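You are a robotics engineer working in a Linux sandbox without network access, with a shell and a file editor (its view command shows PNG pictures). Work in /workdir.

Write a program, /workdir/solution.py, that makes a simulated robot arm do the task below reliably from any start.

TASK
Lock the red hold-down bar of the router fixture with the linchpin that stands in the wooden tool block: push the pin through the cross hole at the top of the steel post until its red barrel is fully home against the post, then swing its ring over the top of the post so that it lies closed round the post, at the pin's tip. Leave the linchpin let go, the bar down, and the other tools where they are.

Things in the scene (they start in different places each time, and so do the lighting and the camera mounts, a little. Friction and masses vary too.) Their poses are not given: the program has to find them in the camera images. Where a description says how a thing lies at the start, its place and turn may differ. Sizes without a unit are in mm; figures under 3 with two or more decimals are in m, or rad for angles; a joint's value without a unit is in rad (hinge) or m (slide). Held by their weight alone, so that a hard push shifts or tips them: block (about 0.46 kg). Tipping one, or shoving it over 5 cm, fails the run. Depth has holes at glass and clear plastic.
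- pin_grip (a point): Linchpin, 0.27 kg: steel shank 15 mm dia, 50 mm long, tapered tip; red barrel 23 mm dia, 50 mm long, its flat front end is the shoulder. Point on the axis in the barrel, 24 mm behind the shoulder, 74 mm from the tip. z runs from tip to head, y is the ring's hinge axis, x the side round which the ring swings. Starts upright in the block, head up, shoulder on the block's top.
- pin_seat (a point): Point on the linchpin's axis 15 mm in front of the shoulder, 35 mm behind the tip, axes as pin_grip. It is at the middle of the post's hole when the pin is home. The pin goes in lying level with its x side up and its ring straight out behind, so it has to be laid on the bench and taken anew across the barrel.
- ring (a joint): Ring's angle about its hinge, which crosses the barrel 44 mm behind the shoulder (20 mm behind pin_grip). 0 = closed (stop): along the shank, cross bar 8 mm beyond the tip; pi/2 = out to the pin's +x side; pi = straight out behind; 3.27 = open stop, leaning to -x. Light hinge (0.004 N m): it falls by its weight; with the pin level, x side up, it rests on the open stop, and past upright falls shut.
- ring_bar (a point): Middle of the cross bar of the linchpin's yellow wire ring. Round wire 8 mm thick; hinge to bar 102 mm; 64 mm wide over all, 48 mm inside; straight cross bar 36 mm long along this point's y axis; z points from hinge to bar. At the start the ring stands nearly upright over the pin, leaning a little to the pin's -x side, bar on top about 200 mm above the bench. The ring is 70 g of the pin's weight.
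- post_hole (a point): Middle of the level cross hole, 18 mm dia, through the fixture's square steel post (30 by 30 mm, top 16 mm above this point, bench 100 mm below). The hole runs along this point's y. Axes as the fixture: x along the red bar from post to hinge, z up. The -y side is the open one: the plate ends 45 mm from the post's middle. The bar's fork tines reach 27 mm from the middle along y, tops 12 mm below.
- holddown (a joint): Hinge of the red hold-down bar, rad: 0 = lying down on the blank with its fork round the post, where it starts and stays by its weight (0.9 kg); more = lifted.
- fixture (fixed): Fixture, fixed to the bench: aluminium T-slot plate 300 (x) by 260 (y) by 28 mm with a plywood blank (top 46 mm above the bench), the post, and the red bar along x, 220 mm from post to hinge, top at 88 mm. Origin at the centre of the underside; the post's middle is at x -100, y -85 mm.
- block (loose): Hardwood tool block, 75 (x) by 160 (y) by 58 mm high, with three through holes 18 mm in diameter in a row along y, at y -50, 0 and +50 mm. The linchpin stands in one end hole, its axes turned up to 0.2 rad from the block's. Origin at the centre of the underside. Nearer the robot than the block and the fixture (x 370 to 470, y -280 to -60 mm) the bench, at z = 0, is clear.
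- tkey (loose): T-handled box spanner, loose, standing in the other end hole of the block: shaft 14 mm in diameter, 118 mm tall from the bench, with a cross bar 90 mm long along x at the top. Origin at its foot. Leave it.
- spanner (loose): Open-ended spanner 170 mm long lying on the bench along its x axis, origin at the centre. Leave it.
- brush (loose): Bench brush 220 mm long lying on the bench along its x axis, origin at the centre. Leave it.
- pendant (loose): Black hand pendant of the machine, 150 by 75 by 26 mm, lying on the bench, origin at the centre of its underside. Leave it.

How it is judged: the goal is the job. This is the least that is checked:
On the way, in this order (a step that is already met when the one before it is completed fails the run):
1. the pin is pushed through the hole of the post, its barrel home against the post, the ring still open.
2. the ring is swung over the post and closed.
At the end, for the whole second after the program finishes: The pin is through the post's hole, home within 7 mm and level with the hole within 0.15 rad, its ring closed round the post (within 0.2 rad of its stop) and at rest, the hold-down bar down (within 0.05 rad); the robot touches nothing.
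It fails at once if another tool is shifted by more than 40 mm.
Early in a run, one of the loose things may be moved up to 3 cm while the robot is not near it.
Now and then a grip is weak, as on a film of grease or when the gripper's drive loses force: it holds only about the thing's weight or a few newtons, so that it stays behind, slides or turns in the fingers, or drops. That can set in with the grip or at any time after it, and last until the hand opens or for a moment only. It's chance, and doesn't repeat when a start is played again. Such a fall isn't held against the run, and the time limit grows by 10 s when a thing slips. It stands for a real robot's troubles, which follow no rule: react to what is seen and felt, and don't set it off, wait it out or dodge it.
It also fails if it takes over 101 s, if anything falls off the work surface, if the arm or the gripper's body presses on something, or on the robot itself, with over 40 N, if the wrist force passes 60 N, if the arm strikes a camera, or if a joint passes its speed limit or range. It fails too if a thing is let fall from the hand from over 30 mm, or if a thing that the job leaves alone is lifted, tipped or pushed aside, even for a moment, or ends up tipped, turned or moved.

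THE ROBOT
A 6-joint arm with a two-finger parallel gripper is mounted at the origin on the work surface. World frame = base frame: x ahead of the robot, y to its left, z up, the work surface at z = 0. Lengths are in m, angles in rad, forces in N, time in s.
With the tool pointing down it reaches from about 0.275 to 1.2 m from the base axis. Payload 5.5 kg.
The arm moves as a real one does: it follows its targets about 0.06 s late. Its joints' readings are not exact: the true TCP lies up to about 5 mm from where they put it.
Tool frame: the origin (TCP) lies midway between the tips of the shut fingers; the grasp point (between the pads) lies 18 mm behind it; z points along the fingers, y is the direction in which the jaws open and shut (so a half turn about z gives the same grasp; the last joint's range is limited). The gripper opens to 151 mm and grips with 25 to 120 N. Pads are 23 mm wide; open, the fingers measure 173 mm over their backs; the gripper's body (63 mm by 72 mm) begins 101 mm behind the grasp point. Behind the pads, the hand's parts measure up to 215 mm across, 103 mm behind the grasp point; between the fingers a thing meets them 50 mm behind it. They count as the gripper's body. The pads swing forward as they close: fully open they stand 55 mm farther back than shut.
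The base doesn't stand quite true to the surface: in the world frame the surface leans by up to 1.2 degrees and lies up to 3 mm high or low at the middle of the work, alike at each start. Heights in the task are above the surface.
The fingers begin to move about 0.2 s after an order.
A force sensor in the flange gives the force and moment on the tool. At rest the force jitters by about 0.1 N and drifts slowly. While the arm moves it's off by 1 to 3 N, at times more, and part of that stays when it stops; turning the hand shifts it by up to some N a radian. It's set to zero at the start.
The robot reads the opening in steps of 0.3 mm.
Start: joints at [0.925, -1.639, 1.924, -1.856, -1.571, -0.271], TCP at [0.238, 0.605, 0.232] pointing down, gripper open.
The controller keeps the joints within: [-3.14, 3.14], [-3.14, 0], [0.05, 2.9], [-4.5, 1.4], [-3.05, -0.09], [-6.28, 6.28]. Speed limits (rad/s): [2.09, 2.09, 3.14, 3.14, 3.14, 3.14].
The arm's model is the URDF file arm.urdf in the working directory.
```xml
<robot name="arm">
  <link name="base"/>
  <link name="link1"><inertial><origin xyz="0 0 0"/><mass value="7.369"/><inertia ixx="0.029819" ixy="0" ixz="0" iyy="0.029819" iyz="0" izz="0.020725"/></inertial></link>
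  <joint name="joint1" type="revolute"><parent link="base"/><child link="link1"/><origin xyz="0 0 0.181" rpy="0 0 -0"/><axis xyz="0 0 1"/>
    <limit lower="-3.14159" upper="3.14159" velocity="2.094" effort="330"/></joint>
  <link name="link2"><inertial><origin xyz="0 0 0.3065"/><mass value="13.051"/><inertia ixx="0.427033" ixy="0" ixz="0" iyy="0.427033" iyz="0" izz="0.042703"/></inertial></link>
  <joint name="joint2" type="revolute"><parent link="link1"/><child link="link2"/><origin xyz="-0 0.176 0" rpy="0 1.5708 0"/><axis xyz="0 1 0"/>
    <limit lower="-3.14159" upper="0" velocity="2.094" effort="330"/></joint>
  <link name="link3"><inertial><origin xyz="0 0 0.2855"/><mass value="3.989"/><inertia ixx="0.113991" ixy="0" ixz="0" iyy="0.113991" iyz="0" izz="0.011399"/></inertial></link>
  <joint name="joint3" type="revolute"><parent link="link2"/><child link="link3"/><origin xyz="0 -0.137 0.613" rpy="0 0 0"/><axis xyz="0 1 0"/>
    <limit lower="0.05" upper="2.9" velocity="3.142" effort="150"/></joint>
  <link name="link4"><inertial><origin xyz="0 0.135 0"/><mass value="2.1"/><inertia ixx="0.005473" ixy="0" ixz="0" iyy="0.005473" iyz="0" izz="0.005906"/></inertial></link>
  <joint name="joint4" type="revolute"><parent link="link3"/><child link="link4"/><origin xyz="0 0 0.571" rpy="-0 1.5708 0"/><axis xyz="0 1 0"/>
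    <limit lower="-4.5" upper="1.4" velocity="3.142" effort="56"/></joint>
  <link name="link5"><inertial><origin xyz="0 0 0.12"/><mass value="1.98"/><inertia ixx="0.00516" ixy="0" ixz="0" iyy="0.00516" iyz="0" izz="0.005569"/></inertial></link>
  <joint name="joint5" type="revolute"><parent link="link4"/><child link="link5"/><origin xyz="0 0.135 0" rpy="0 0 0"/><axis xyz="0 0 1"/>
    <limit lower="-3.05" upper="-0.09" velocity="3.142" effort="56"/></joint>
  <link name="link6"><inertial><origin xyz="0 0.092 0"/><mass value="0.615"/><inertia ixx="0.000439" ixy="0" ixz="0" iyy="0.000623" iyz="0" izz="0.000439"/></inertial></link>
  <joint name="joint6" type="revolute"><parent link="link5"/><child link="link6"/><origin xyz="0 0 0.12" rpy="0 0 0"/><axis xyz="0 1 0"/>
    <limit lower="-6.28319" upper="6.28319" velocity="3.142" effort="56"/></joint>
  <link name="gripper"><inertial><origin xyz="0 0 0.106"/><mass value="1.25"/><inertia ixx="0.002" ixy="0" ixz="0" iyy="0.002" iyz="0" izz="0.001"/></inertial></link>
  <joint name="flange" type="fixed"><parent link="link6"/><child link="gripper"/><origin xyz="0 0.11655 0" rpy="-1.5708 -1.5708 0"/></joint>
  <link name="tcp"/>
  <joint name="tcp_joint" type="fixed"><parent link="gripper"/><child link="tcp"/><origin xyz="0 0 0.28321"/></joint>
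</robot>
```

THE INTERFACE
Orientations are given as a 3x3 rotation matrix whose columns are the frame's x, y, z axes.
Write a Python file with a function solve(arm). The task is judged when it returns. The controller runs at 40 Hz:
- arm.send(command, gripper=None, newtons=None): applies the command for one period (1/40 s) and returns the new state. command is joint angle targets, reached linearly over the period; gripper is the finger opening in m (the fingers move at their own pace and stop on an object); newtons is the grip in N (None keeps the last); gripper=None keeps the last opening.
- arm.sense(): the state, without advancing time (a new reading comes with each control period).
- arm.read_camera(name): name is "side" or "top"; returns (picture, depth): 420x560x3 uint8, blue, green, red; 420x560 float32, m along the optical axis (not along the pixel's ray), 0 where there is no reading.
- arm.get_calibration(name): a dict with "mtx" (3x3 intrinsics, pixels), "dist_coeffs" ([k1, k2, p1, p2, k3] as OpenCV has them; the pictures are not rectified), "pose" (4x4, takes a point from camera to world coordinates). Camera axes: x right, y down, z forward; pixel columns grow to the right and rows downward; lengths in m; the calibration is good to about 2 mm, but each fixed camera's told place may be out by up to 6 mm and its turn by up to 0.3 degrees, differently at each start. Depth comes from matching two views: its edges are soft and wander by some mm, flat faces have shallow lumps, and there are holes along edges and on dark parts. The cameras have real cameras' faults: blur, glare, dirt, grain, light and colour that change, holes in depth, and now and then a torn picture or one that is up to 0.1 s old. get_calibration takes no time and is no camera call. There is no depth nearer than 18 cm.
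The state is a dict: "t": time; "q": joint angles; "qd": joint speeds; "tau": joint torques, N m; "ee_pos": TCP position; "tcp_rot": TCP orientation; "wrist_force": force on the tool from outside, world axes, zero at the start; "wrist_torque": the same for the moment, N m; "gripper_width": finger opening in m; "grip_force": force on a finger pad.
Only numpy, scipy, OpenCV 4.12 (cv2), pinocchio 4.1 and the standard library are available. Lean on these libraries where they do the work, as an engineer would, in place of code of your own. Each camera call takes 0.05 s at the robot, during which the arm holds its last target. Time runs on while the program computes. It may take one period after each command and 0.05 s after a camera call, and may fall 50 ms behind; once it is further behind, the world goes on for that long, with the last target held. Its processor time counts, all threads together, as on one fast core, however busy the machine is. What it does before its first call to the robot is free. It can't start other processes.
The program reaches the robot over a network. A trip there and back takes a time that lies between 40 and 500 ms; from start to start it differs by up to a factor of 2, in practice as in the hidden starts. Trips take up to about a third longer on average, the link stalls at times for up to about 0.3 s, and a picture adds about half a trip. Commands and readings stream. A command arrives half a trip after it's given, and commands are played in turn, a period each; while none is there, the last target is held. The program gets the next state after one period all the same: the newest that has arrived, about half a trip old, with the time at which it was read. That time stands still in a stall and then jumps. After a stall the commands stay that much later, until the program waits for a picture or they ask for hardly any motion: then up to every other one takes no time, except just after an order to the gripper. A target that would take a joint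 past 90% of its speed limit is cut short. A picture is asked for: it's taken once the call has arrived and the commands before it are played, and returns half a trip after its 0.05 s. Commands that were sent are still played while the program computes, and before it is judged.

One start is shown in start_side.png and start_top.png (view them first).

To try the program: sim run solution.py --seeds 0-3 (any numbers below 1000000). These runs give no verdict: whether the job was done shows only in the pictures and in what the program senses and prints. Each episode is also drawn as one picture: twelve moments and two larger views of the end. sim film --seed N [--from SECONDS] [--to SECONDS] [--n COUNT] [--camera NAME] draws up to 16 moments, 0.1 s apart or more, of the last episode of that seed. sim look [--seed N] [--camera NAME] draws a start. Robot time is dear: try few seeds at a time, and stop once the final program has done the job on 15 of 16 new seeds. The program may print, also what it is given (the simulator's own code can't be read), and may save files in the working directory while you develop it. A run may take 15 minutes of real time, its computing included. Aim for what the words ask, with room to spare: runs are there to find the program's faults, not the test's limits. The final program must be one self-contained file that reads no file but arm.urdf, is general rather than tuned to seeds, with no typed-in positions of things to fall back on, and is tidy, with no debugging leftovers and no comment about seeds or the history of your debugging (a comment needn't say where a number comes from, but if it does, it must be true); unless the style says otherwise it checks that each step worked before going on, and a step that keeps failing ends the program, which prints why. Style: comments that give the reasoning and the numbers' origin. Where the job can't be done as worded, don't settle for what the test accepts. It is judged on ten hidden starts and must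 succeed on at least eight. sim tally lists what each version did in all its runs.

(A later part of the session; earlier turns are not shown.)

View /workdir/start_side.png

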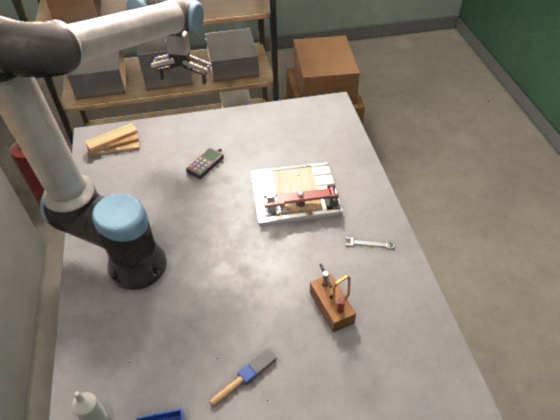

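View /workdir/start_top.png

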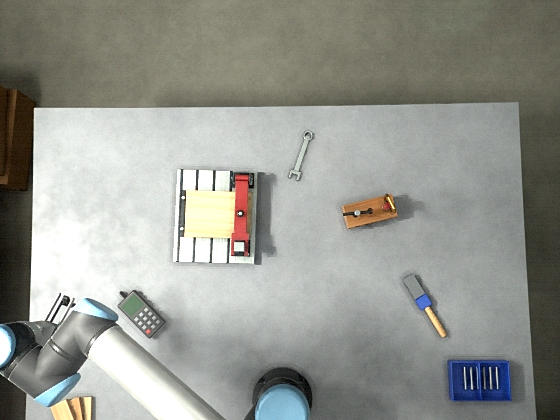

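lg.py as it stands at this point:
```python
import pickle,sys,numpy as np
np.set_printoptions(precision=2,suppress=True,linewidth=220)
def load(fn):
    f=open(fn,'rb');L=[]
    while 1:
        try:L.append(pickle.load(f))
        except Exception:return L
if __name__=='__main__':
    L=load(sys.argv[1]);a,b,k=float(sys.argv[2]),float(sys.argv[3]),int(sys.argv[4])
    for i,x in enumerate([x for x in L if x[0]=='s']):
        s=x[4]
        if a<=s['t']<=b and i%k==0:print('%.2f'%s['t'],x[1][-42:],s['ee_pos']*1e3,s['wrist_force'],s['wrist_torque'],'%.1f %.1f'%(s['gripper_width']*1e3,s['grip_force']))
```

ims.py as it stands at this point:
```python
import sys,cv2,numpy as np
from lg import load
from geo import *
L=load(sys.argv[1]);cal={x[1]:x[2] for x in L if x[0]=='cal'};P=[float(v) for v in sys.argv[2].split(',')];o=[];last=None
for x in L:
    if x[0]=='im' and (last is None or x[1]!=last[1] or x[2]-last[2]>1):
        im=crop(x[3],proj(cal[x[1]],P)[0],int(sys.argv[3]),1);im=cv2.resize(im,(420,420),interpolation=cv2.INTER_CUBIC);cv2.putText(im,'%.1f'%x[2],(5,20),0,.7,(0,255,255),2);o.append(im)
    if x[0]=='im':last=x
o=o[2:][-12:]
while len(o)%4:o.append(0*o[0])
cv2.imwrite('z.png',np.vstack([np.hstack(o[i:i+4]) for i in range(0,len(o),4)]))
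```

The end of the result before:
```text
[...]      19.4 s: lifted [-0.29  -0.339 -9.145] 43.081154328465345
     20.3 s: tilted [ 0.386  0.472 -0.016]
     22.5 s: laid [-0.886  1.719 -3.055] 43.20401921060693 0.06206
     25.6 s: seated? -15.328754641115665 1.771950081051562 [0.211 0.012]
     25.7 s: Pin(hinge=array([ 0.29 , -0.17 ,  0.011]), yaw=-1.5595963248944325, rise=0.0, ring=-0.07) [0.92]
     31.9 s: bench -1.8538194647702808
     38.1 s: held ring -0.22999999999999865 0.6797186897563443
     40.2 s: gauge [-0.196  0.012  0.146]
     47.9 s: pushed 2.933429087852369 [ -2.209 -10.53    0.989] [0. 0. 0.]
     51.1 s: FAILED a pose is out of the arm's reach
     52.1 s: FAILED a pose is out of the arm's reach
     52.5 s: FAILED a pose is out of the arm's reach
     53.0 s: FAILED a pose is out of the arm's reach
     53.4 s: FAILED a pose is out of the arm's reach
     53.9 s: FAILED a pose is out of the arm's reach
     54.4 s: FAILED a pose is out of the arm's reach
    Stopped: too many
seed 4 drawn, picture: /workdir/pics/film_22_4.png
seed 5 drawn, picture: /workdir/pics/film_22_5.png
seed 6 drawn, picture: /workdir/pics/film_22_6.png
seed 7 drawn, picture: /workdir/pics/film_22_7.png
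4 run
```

```bash
cd /workdir; python3 lg.py data/r_2412066800.pkl 30 39 6; echo; python3 lg.py data/r_2412066898.pkl 21.5 25.5 4; echo;  python3 lg.py data/r_2412066695.pkl 19.5 21.6 4; python3 ims.py data/r_2412066800.pkl .47,.1,.1 45
```

View /workdir/z.png

```text
30.12 advance/take_barrel/move/follow/step [ 416.03 -188.21    4.54] [-3.96  0.46 -0.08] [ 0.   -0.03 -0.  ] 46.1 0.0
30.27 solve/run/advance/take_barrel/grip [ 415.94 -188.08    6.39] [-4.16  0.62  0.19] [ 0.01 -0.03 -0.01] 46.1 0.0
30.43 solve/run/advance/take_barrel/grip [ 416.03 -188.19    7.41] [-3.88  1.06  0.14] [ 0.01 -0.02 -0.01] 46.1 0.0
30.57 solve/run/advance/take_barrel/grip [ 415.98 -188.14    7.35] [-3.98  0.68 -0.41] [ 0.01 -0.03  0.  ] 38.3 0.0
30.73 solve/run/advance/take_barrel/grip [ 416.7  -188.76    8.09] [-4.39  3.49 12.03] [ 1.1   0.25 -0.  ] 18.0 70.7
30.88 advance/take_barrel/move/follow/step [ 416.67 -188.76    8.05] [-3.06  1.08  8.26] [ 0.01 -0.41  0.01] 17.7 71.7
31.02 advance/take_barrel/move/follow/step [ 416.1  -188.25    7.69] [-4.02  0.26 -2.43] [-0.05 -0.08 -0.02] 21.5 20.4
31.18 advance/take_barrel/move/follow/step [ 415.59 -187.67   14.64] [-4.18  0.29 -3.94] [-0.02 -0.07 -0.01] 21.5 16.7
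31.32 advance/take_barrel/move/follow/step [ 415.5  -187.4    37.55] [-3.48 -1.08 -3.96] [-0.04 -0.04 -0.01] 15.7 78.0
31.48 advance/take_barrel/move/follow/step [ 415.82 -187.32   78.19] [-3.69  1.56 -3.5 ] [-0.05 -0.05 -0.01] 15.7 78.0
31.62 advance/take_barrel/move/follow/step [ 416.16 -187.28  118.27] [-3.48 -0.25 -1.66] [-0.03 -0.03 -0.01] 15.7 78.0
31.77 advance/take_barrel/move/follow/step [ 416.34 -187.23  146.12] [-3.24  0.3  -1.54] [-0.02 -0.05 -0.02] 15.7 78.0
31.93 insert/gauge_shank/move/follow/step [ 416.29 -187.1   155.88] [-4.1   1.01 -1.78] [-0.03 -0.04  0.01] 15.7 78.0
32.08 insert/gauge_shank/move/follow/step [ 416.05 -186.79  155.98] [-4.24  0.81 -3.16] [-0.04 -0.04  0.  ] 15.7 78.0
32.23 insert/gauge_shank/move/follow/step [ 416.14 -185.81  155.9 ] [-4.12  0.64 -2.64] [-0.07 -0.03 -0.  ] 15.7 78.0
32.38 insert/gauge_shank/move/follow/step [ 416.51 -182.85  155.87] [-3.68  0.91 -2.38] [-0.07 -0.03  0.01] 15.7 78.0
32.48 insert/gauge_shank/move/follow/step [ 416.95 -179.34  155.81] [-4.4   0.22 -2.23] [-0.09 -0.02  0.02] 15.7 78.0
32.67 insert/gauge_shank/move/follow/step [ 417.86 -172.23  155.79] [-3.88  0.27 -2.32] [-0.27 -0.01  0.  ] 15.7 78.0
32.83 insert/gauge_shank/move/follow/step [ 419.16 -161.63  155.68] [-4.34  1.97 -2.21] [-0.11 -0.01  0.  ] 15.7 78.0
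32.98 insert/gauge_shank/move/follow/step [ 420.95 -147.36  155.56] [-4.56  1.67 -2.83] [-0.09 -0.01  0.02] 15.7 78.0
33.12 insert/gauge_shank/move/follow/step [ 423.14 -130.02  155.43] [-4.17  1.21 -3.85] [-0.09 -0.02  0.02] 15.7 78.0
33.27 insert/gauge_shank/move/follow/step [ 425.63 -110.04  155.27] [-3.21  1.94 -3.04] [-0.07  0.    0.03] 15.7 78.0
33.42 insert/gauge_shank/move/follow/step [428.39 -88.01 155.08] [-2.7   2.43 -2.55] [-0.05  0.    0.02] 15.7 78.0
33.58 insert/gauge_shank/move/follow/step [431.32 -64.63 154.89] [-2.04  2.4  -2.59] [-0.03  0.02  0.02] 15.7 78.0
33.73 insert/gauge_shank/move/follow/step [434.3  -40.7  154.68] [-1.82  1.12 -3.78] [0.   0.01 0.02] 15.7 78.0
33.88 insert/gauge_shank/move/follow/step [437.27 -17.02 154.48] [-2.14  1.84 -2.78] [0.03 0.02 0.01] 15.7 78.1
34.02 insert/gauge_shank/move/follow/step [440.1    5.59 154.31] [-0.49  1.61 -3.39] [0.06 0.01 0.02] 15.7 78.1
34.17 insert/gauge_shank/move/follow/step [442.71  26.41 154.15] [ 0.32  1.47 -1.9 ] [0.08 0.01 0.01] 15.7 78.1
34.33 insert/gauge_shank/move/follow/step [445.01  44.78 154.01] [-0.27  0.77 -1.44] [ 0.1  -0.02 -0.01] 15.7 78.1
34.47 insert/gauge_shank/move/follow/step [446.83  59.45 153.87] [ 0.27  0.37 -3.42] [ 0.1  0.  -0. ] 15.7 78.1
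34.62 insert/gauge_shank/move/follow/step [448.45  72.3  153.77] [ 0.16  2.97 -2.94] [ 0.54 -0.06 -0.03] 15.7 78.1
34.77 insert/gauge_shank/move/follow/step [449.45  80.3  153.7 ] [ 0.1  -1.18 -2.13] [ 0.09 -0.02 -0.02] 15.7 78.1
34.92 insert/gauge_shank/move/follow/step [450.2   86.2  153.71] [-0.17 -0.6  -2.34] [ 0.11 -0.03 -0.01] 15.7 78.1
35.08 insert/gauge_shank/move/follow/step [450.56  89.26 153.63] [-0.03 -0.89 -2.97] [ 0.09 -0.01 -0.02] 15.7 78.1
35.85 insert/gauge_shank/move/follow/step [450.7   90.31 153.61] [ 0.49 -0.62 -2.32] [ 0.04 -0.01  0.01] 15.7 78.1
36.00 insert/gauge_shank/move/follow/step [450.99  90.21 149.69] [ 0.38  0.3  -0.06] [ 0.03 -0.03  0.01] 15.7 78.1
36.15 insert/gauge_shank/move/follow/step [450.79  90.15 135.39] [-0.38  0.87 -2.67] [ 0.05 -0.02  0.01] 15.7 78.1
36.30 advance/insert/gauge_shank/touch/settle [450.72  90.02 123.5 ] [-2.45 -1.62  8.93] [-0.05  0.74  0.09] 15.7 79.6
36.45 advance/insert/gauge_shank/touch/settle [451.51  89.9  122.55] [-4.35 -1.47 13.38] [0.32 1.14 0.15] 15.7 80.0
36.60 advance/insert/gauge_shank/touch/settle [451.57  89.9  122.66] [-4.1  -1.49 12.85] [0.32 1.16 0.14] 15.7 80.0
36.75 advance/insert/gauge_shank/touch/settle [451.56  89.9  122.65] [-4.04 -1.51 12.95] [0.32 1.17 0.14] 15.7 80.0
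36.90 advance/insert/gauge_shank/touch/settle [451.56  89.89 122.65] [-4.37 -1.36 12.83] [0.31 1.16 0.13] 15.7 80.0
37.05 advance/insert/gauge_shank/touch/settle [451.56  89.89 122.66] [-4.23 -1.26 13.02] [0.3  1.15 0.14] 15.7 80.0
37.20 advance/insert/gauge_shank/touch/settle [451.57  89.89 122.66] [-4.26 -1.31 12.78] [0.32 1.16 0.14] 15.7 80.0
37.35 advance/insert/gauge_shank/touch/wrench [451.57  89.9  122.65] [-4.24 -1.28 12.97] [0.31 1.16 0.14] 15.7 80.0
37.49 advance/insert/gauge_shank/touch/step [451.58  89.9  122.65] [-4.48 -1.62 13.22] [0.3  1.28 0.16] 15.7 80.0
37.59 advance/insert/gauge_shank/touch/step [451.58  89.89 122.51] [-4.62 -1.71 14.09] [0.27 1.32 0.15] 15.7 80.1
37.80 advance/insert/gauge_shank/touch/step [451.65  89.87 122.45] [-4.27 -1.74 14.55] [0.28 1.21 0.15] 15.7 80.1
37.95 run/advance/insert/gauge_shank/touch [451.66  89.87 122.43] [-4.59 -1.64 14.58] [0.29 1.26 0.14] 15.7 80.2
38.10 gauge_shank/shift/move/follow/step [451.45  90.06 124.31] [0.5  0.19 2.8 ] [ 0.68 -0.21 -0.01] 15.7 78.7
38.25 gauge_shank/shift/move/follow/step [451.16  90.07 124.52] [ 0.61 -0.31  1.45] [ 0.37 -0.37 -0.04] 15.7 78.6
38.40 insert/shift/move/follow/step [450.78  90.04 125.77] [ 0.15 -0.26 -2.49] [ 0.08 -0.03 -0.01] 15.7 78.1
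38.55 insert/shift/move/follow/step [447.66  79.73 125.84] [ 0.74  2.7  -2.82] [ 0.39 -0.12  0.01] 15.7 78.1
38.70 advance/insert/move/follow/step [441.85  59.67 125.97] [-0.98 -2.43 -2.55] [-0.51  0.15  0.01] 15.7 78.1
38.85 advance/insert/move/follow/step [442.07  58.08 119.7 ] [ 0.27 -0.48 -0.01] [ 0.03 -0.04 -0.  ] 15.7 78.1
39.00 run/advance/insert/push_home/settle [441.02  58.3  100.5 ] [-0.47  0.09 -5.44] [ 0.06  0.06 -0.  ] 15.7 78.0

21.56 _lay/lay_by_ring/carry_by_ring/follow/step [ 294.43 -135.11  220.49] [ 0.87  2.82 -2.52] [ 0.39  0.24 -0.04] 61.8 43.3
21.65 _lay/lay_by_ring/carry_by_ring/follow/step [ 291.55 -132.56  220.11] [ 1.09  2.74 -2.75] [ 0.29  0.12 -0.03] 61.8 43.3
21.76 _lay/lay_by_ring/carry_by_ring/follow/step [ 291.26 -132.45  219.72] [ 1.89  0.92 -1.34] [ 0.02 -0.01 -0.01] 61.8 43.3
21.86 _lay/lay_by_ring/carry_by_ring/follow/step [ 291.36 -132.44  214.53] [1.17 0.16 0.94] [-0.06 -0.01 -0.01] 61.8 43.3
21.95 _lay/lay_by_ring/carry_by_ring/follow/step [ 291.36 -131.62  201.19] [ 2.02  0.91 -0.54] [ 0.17 -0.05 -0.01] 61.8 43.3
22.06 _lay/lay_by_ring/carry_by_ring/follow/step [ 291.13 -129.62  175.55] [ 2.96  1.35 -0.63] [ 0.62 -0.01 -0.03] 61.8 43.4
22.15 _lay/lay_by_ring/carry_by_ring/follow/step [ 290.81 -127.6   149.92] [ 2.52  3.69 -2.6 ] [ 1.13 -0.06 -0.03] 61.8 43.4
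22.26 _lay/lay_by_ring/carry_by_ring/follow/step [ 290.35 -125.51  122.57] [ 3.25  5.1  -3.5 ] [ 1.68 -0.07 -0.01] 61.8 43.4
22.36 _lay/lay_by_ring/carry_by_ring/follow/step [ 290.   -124.27  106.07] [ 1.47  4.45 -4.5 ] [ 1.95 -0.07 -0.  ] 61.8 43.4
22.46 _lay/lay_by_ring/carry_by_ring/follow/step [ 290.   -123.92   99.99] [ 1.91  3.78 -3.41] [ 1.87 -0.04 -0.02] 61.8 43.4
22.56 _lay/lay_by_ring/carry_by_ring/follow/step [ 290.31 -124.28   99.85] [ 1.88  3.12 -0.81] [ 1.58 -0.06 -0.01] 61.8 43.4
22.66 _lay/lay_by_ring/carry_by_ring/follow/step [ 290.51 -124.57   99.17] [ 1.66  2.75 -0.27] [ 1.52 -0.04 -0.01] 61.8 43.4
22.76 _lay/lay_by_ring/carry_by_ring/follow/step [ 290.56 -124.43   95.73] [1.92 2.2  0.21] [ 1.57 -0.04 -0.02] 61.8 43.4
22.86 _lay/lay_by_ring/carry_by_ring/follow/step [ 290.54 -123.95   89.11] [2.58 4.01 0.56] [ 1.76 -0.03 -0.01] 61.8 43.4
22.96 _lay/lay_by_ring/carry_by_ring/follow/step [ 290.55 -123.28   79.61] [1.98 4.23 1.39] [ 1.81 -0.02 -0.01] 61.8 43.4
23.06 _lay/lay_by_ring/carry_by_ring/follow/step [ 290.5  -122.55   67.85] [ 1.64  4.87 -0.17] [ 2.16 -0.04 -0.01] 61.8 43.4
23.16 _lay/lay_by_ring/carry_by_ring/follow/step [ 290.36 -121.96   54.97] [ 1.87  4.66 -0.68] [ 2.48 -0.04  0.  ] 61.8 43.4
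23.26 _lay/lay_by_ring/carry_by_ring/follow/step [ 290.14 -121.67   42.34] [ 1.49  6.53 -0.8 ] [ 2.8  -0.06 -0.  ] 61.8 43.4
23.36 _lay/lay_by_ring/carry_by_ring/follow/step [ 289.92 -121.67   31.26] [ 0.97  5.93 -0.8 ] [ 3.06 -0.07  0.  ] 61.8 43.4
23.46 _lay/lay_by_ring/carry_by_ring/follow/step [ 289.78 -121.86   22.74] [ 1.2   6.92 -0.62] [ 2.96 -0.04 -0.  ] 61.8 43.3
23.56 _lay/lay_by_ring/carry_by_ring/follow/step [ 289.75 -122.09   17.37] [1.17 7.69 0.55] [ 2.46 -0.   -0.04] 61.8 43.3
23.66 un/advance/draw_and_lay/lay_by_ring/settle [ 289.96 -122.34   15.19] [1.06 7.12 4.64] [ 1.37  0.11 -0.2 ] 61.8 43.2
23.76 un/advance/draw_and_lay/lay_by_ring/settle [ 290.15 -122.41   14.91] [1.16 6.77 5.52] [ 1.09  0.2  -0.31] 61.8 43.3
23.86 un/advance/draw_and_lay/lay_by_ring/settle [ 290.18 -122.44   14.98] [0.93 6.65 5.23] [ 1.18  0.21 -0.33] 61.8 43.3
23.96 un/advance/draw_and_lay/lay_by_ring/settle [ 290.21 -122.45   15.02] [1.27 6.71 4.82] [ 1.25  0.22 -0.34] 61.8 43.3
24.06 un/advance/draw_and_lay/lay_by_ring/settle [ 290.21 -122.46   15.03] [0.98 6.92 4.9 ] [ 1.26  0.24 -0.36] 61.8 43.3
24.16 un/advance/draw_and_lay/lay_by_ring/settle [ 290.21 -122.46   15.03] [0.98 6.7  4.99] [ 1.28  0.22 -0.36] 61.8 43.3
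24.26 un/advance/draw_and_lay/lay_by_ring/settle [ 290.21 -122.46   15.04] [1.06 6.86 4.88] [ 1.28  0.22 -0.36] 61.8 43.3
24.36 un/advance/draw_and_lay/lay_by_ring/settle [ 290.23 -122.45   15.04] [1.1  6.81 4.91] [ 1.27  0.23 -0.36] 61.8 43.3
24.46 un/advance/draw_and_lay/lay_by_ring/settle [ 290.21 -122.46   15.03] [0.91 6.87 5.  ] [ 1.27  0.22 -0.35] 61.8 43.3
24.56 un/advance/draw_and_lay/lay_by_ring/settle [ 290.22 -122.46   15.04] [1.01 6.86 4.96] [ 1.28  0.22 -0.35] 61.8 43.3
24.66 n/advance/draw_and_lay/lay_by_ring/open_to [ 290.22 -122.45   15.04] [1.04 6.75 4.83] [ 1.28  0.23 -0.37] 61.8 43.3
24.76 n/advance/draw_and_lay/lay_by_ring/open_to [ 290.22 -122.46   15.04] [1.01 6.89 5.03] [ 1.27  0.23 -0.34] 61.8 43.3
24.86 n/advance/draw_and_lay/lay_by_ring/open_to [ 290.22 -122.45   15.04] [1.05 6.74 5.17] [ 1.29  0.23 -0.36] 61.8 43.3
24.96 n/advance/draw_and_lay/lay_by_ring/open_to [ 290.17 -122.38   14.92] [2.36 6.65 0.8 ] [ 2.55 -0.05  0.01] 68.2 0.0
25.06 n/advance/draw_and_lay/lay_by_ring/open_to [ 290.08 -122.33   14.81] [2.02 6.55 0.81] [ 2.53 -0.05  0.01] 84.1 0.0
25.16 lay_by_ring/shift/move/follow/step [ 290.09 -122.33   14.81] [2.21 6.21 0.78] [ 2.52 -0.06  0.01] 89.0 0.0
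25.26 lay_by_ring/shift/move/follow/step [ 290.07 -122.32   14.83] [2.27 6.14 0.64] [ 2.55 -0.06  0.01] 89.0 0.0
25.35 lay_by_ring/shift/move/follow/step [ 289.87 -122.     16.81] [ 1.82  5.97 -1.49] [ 2.72 -0.07  0.04] 89.0 0.0
25.45 lay_by_ring/shift/move/follow/step [ 289.62 -120.16   28.19] [ 1.76  5.18 -2.52] [ 2.78 -0.06  0.03] 89.0 0.0

19.53 _lay/lay_by_ring/carry_by_ring/follow/step [ 419.85 -124.38  104.98] [-3.57  0.74 -7.79] [ 1.95  0.08 -0.05] 62.1 43.4
19.63 _lay/lay_by_ring/carry_by_ring/follow/step [ 419.88 -124.12   99.63] [-3.66  0.75 -6.66] [ 1.86  0.08 -0.05] 62.1 43.4
19.73 _lay/lay_by_ring/carry_by_ring/follow/step [ 420.33 -124.43   99.65] [-3.7  -0.76 -4.65] [ 1.57  0.05 -0.03] 62.1 43.4
19.83 _lay/lay_by_ring/carry_by_ring/follow/step [ 420.67 -124.65   98.74] [-3.81 -1.37 -5.12] [ 1.51  0.04 -0.02] 62.1 43.4
19.93 _lay/lay_by_ring/carry_by_ring/follow/step [ 420.76 -124.45   95.06] [-3.8  -1.53 -4.77] [ 1.6   0.05 -0.03] 62.1 43.4
20.03 _lay/lay_by_ring/carry_by_ring/follow/step [ 420.74 -123.92   88.19] [-3.87 -1.67 -5.05] [ 1.79  0.06 -0.03] 62.1 43.4
20.13 _lay/lay_by_ring/carry_by_ring/follow/step [ 420.68 -123.19   78.4 ] [-2.89 -2.32 -5.66] [ 2.08  0.04 -0.04] 62.1 43.4
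20.23 _lay/lay_by_ring/carry_by_ring/follow/step [ 420.52 -122.47   66.47] [-4.52 -2.   -6.34] [ 2.18  0.06 -0.06] 62.1 43.4
20.33 _lay/lay_by_ring/carry_by_ring/follow/step [ 420.37 -122.     53.65] [-3.18 -1.88 -6.56] [ 2.47  0.03 -0.05] 62.1 43.3
20.43 _lay/lay_by_ring/carry_by_ring/follow/step [ 420.15 -121.75   42.1 ] [-3.03 -1.43 -7.55] [ 2.78  0.   -0.05] 62.1 43.3
20.53 _lay/lay_by_ring/carry_by_ring/follow/step [ 420.   -121.75   30.22] [-3.72 -2.45 -7.74] [ 3.04  0.02 -0.07] 62.1 43.3
20.62 _lay/lay_by_ring/carry_by_ring/follow/step [ 419.78 -121.88   22.44] [-3.02 -2.67 -9.7 ] [ 3.25 -0.   -0.06] 62.1 43.3
20.73 _lay/lay_by_ring/carry_by_ring/follow/step [ 419.7  -122.07   16.69] [-4.26 -2.12 -7.71] [ 2.96  0.04 -0.1 ] 62.1 43.3
20.83 un/advance/draw_and_lay/lay_by_ring/settle [ 419.78 -122.18   14.54] [-3.93 -3.08 -6.8 ] [ 2.95  0.03 -0.1 ] 62.1 43.3
20.93 un/advance/draw_and_lay/lay_by_ring/settle [ 419.88 -122.24   14.26] [-4.23 -3.5  -7.4 ] [ 2.85  0.09 -0.19] 62.1 43.2
21.02 n/advance/draw_and_lay/lay_by_ring/open_to [ 419.97 -122.27   14.38] [-4.25 -3.17 -7.02] [ 2.88  0.09 -0.18] 62.1 43.2
21.12 n/advance/draw_and_lay/lay_by_ring/open_to [ 419.98 -122.29   14.43] [-4.27 -3.42 -7.06] [ 2.88  0.09 -0.18] 62.1 43.2
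21.23 n/advance/draw_and_lay/lay_by_ring/open_to [ 419.99 -122.29   14.44] [-3.99 -3.5  -7.1 ] [ 2.87  0.09 -0.19] 62.1 43.2
21.33 n/advance/draw_and_lay/lay_by_ring/open_to [ 420.1  -122.33   14.55] [-3.71 -3.05 -5.74] [ 2.47  0.01 -0.07] 77.7 0.0
21.43 lay_by_ring/shift/move/follow/step [ 420.11 -122.33   14.56] [-3.82 -2.98 -5.83] [ 2.48  0.01 -0.07] 88.7 0.0
21.53 lay_by_ring/shift/move/follow/step [ 420.11 -122.34   14.58] [-4.06 -2.93 -5.82] [ 2.49  0.01 -0.08] 89.0 0.0
```

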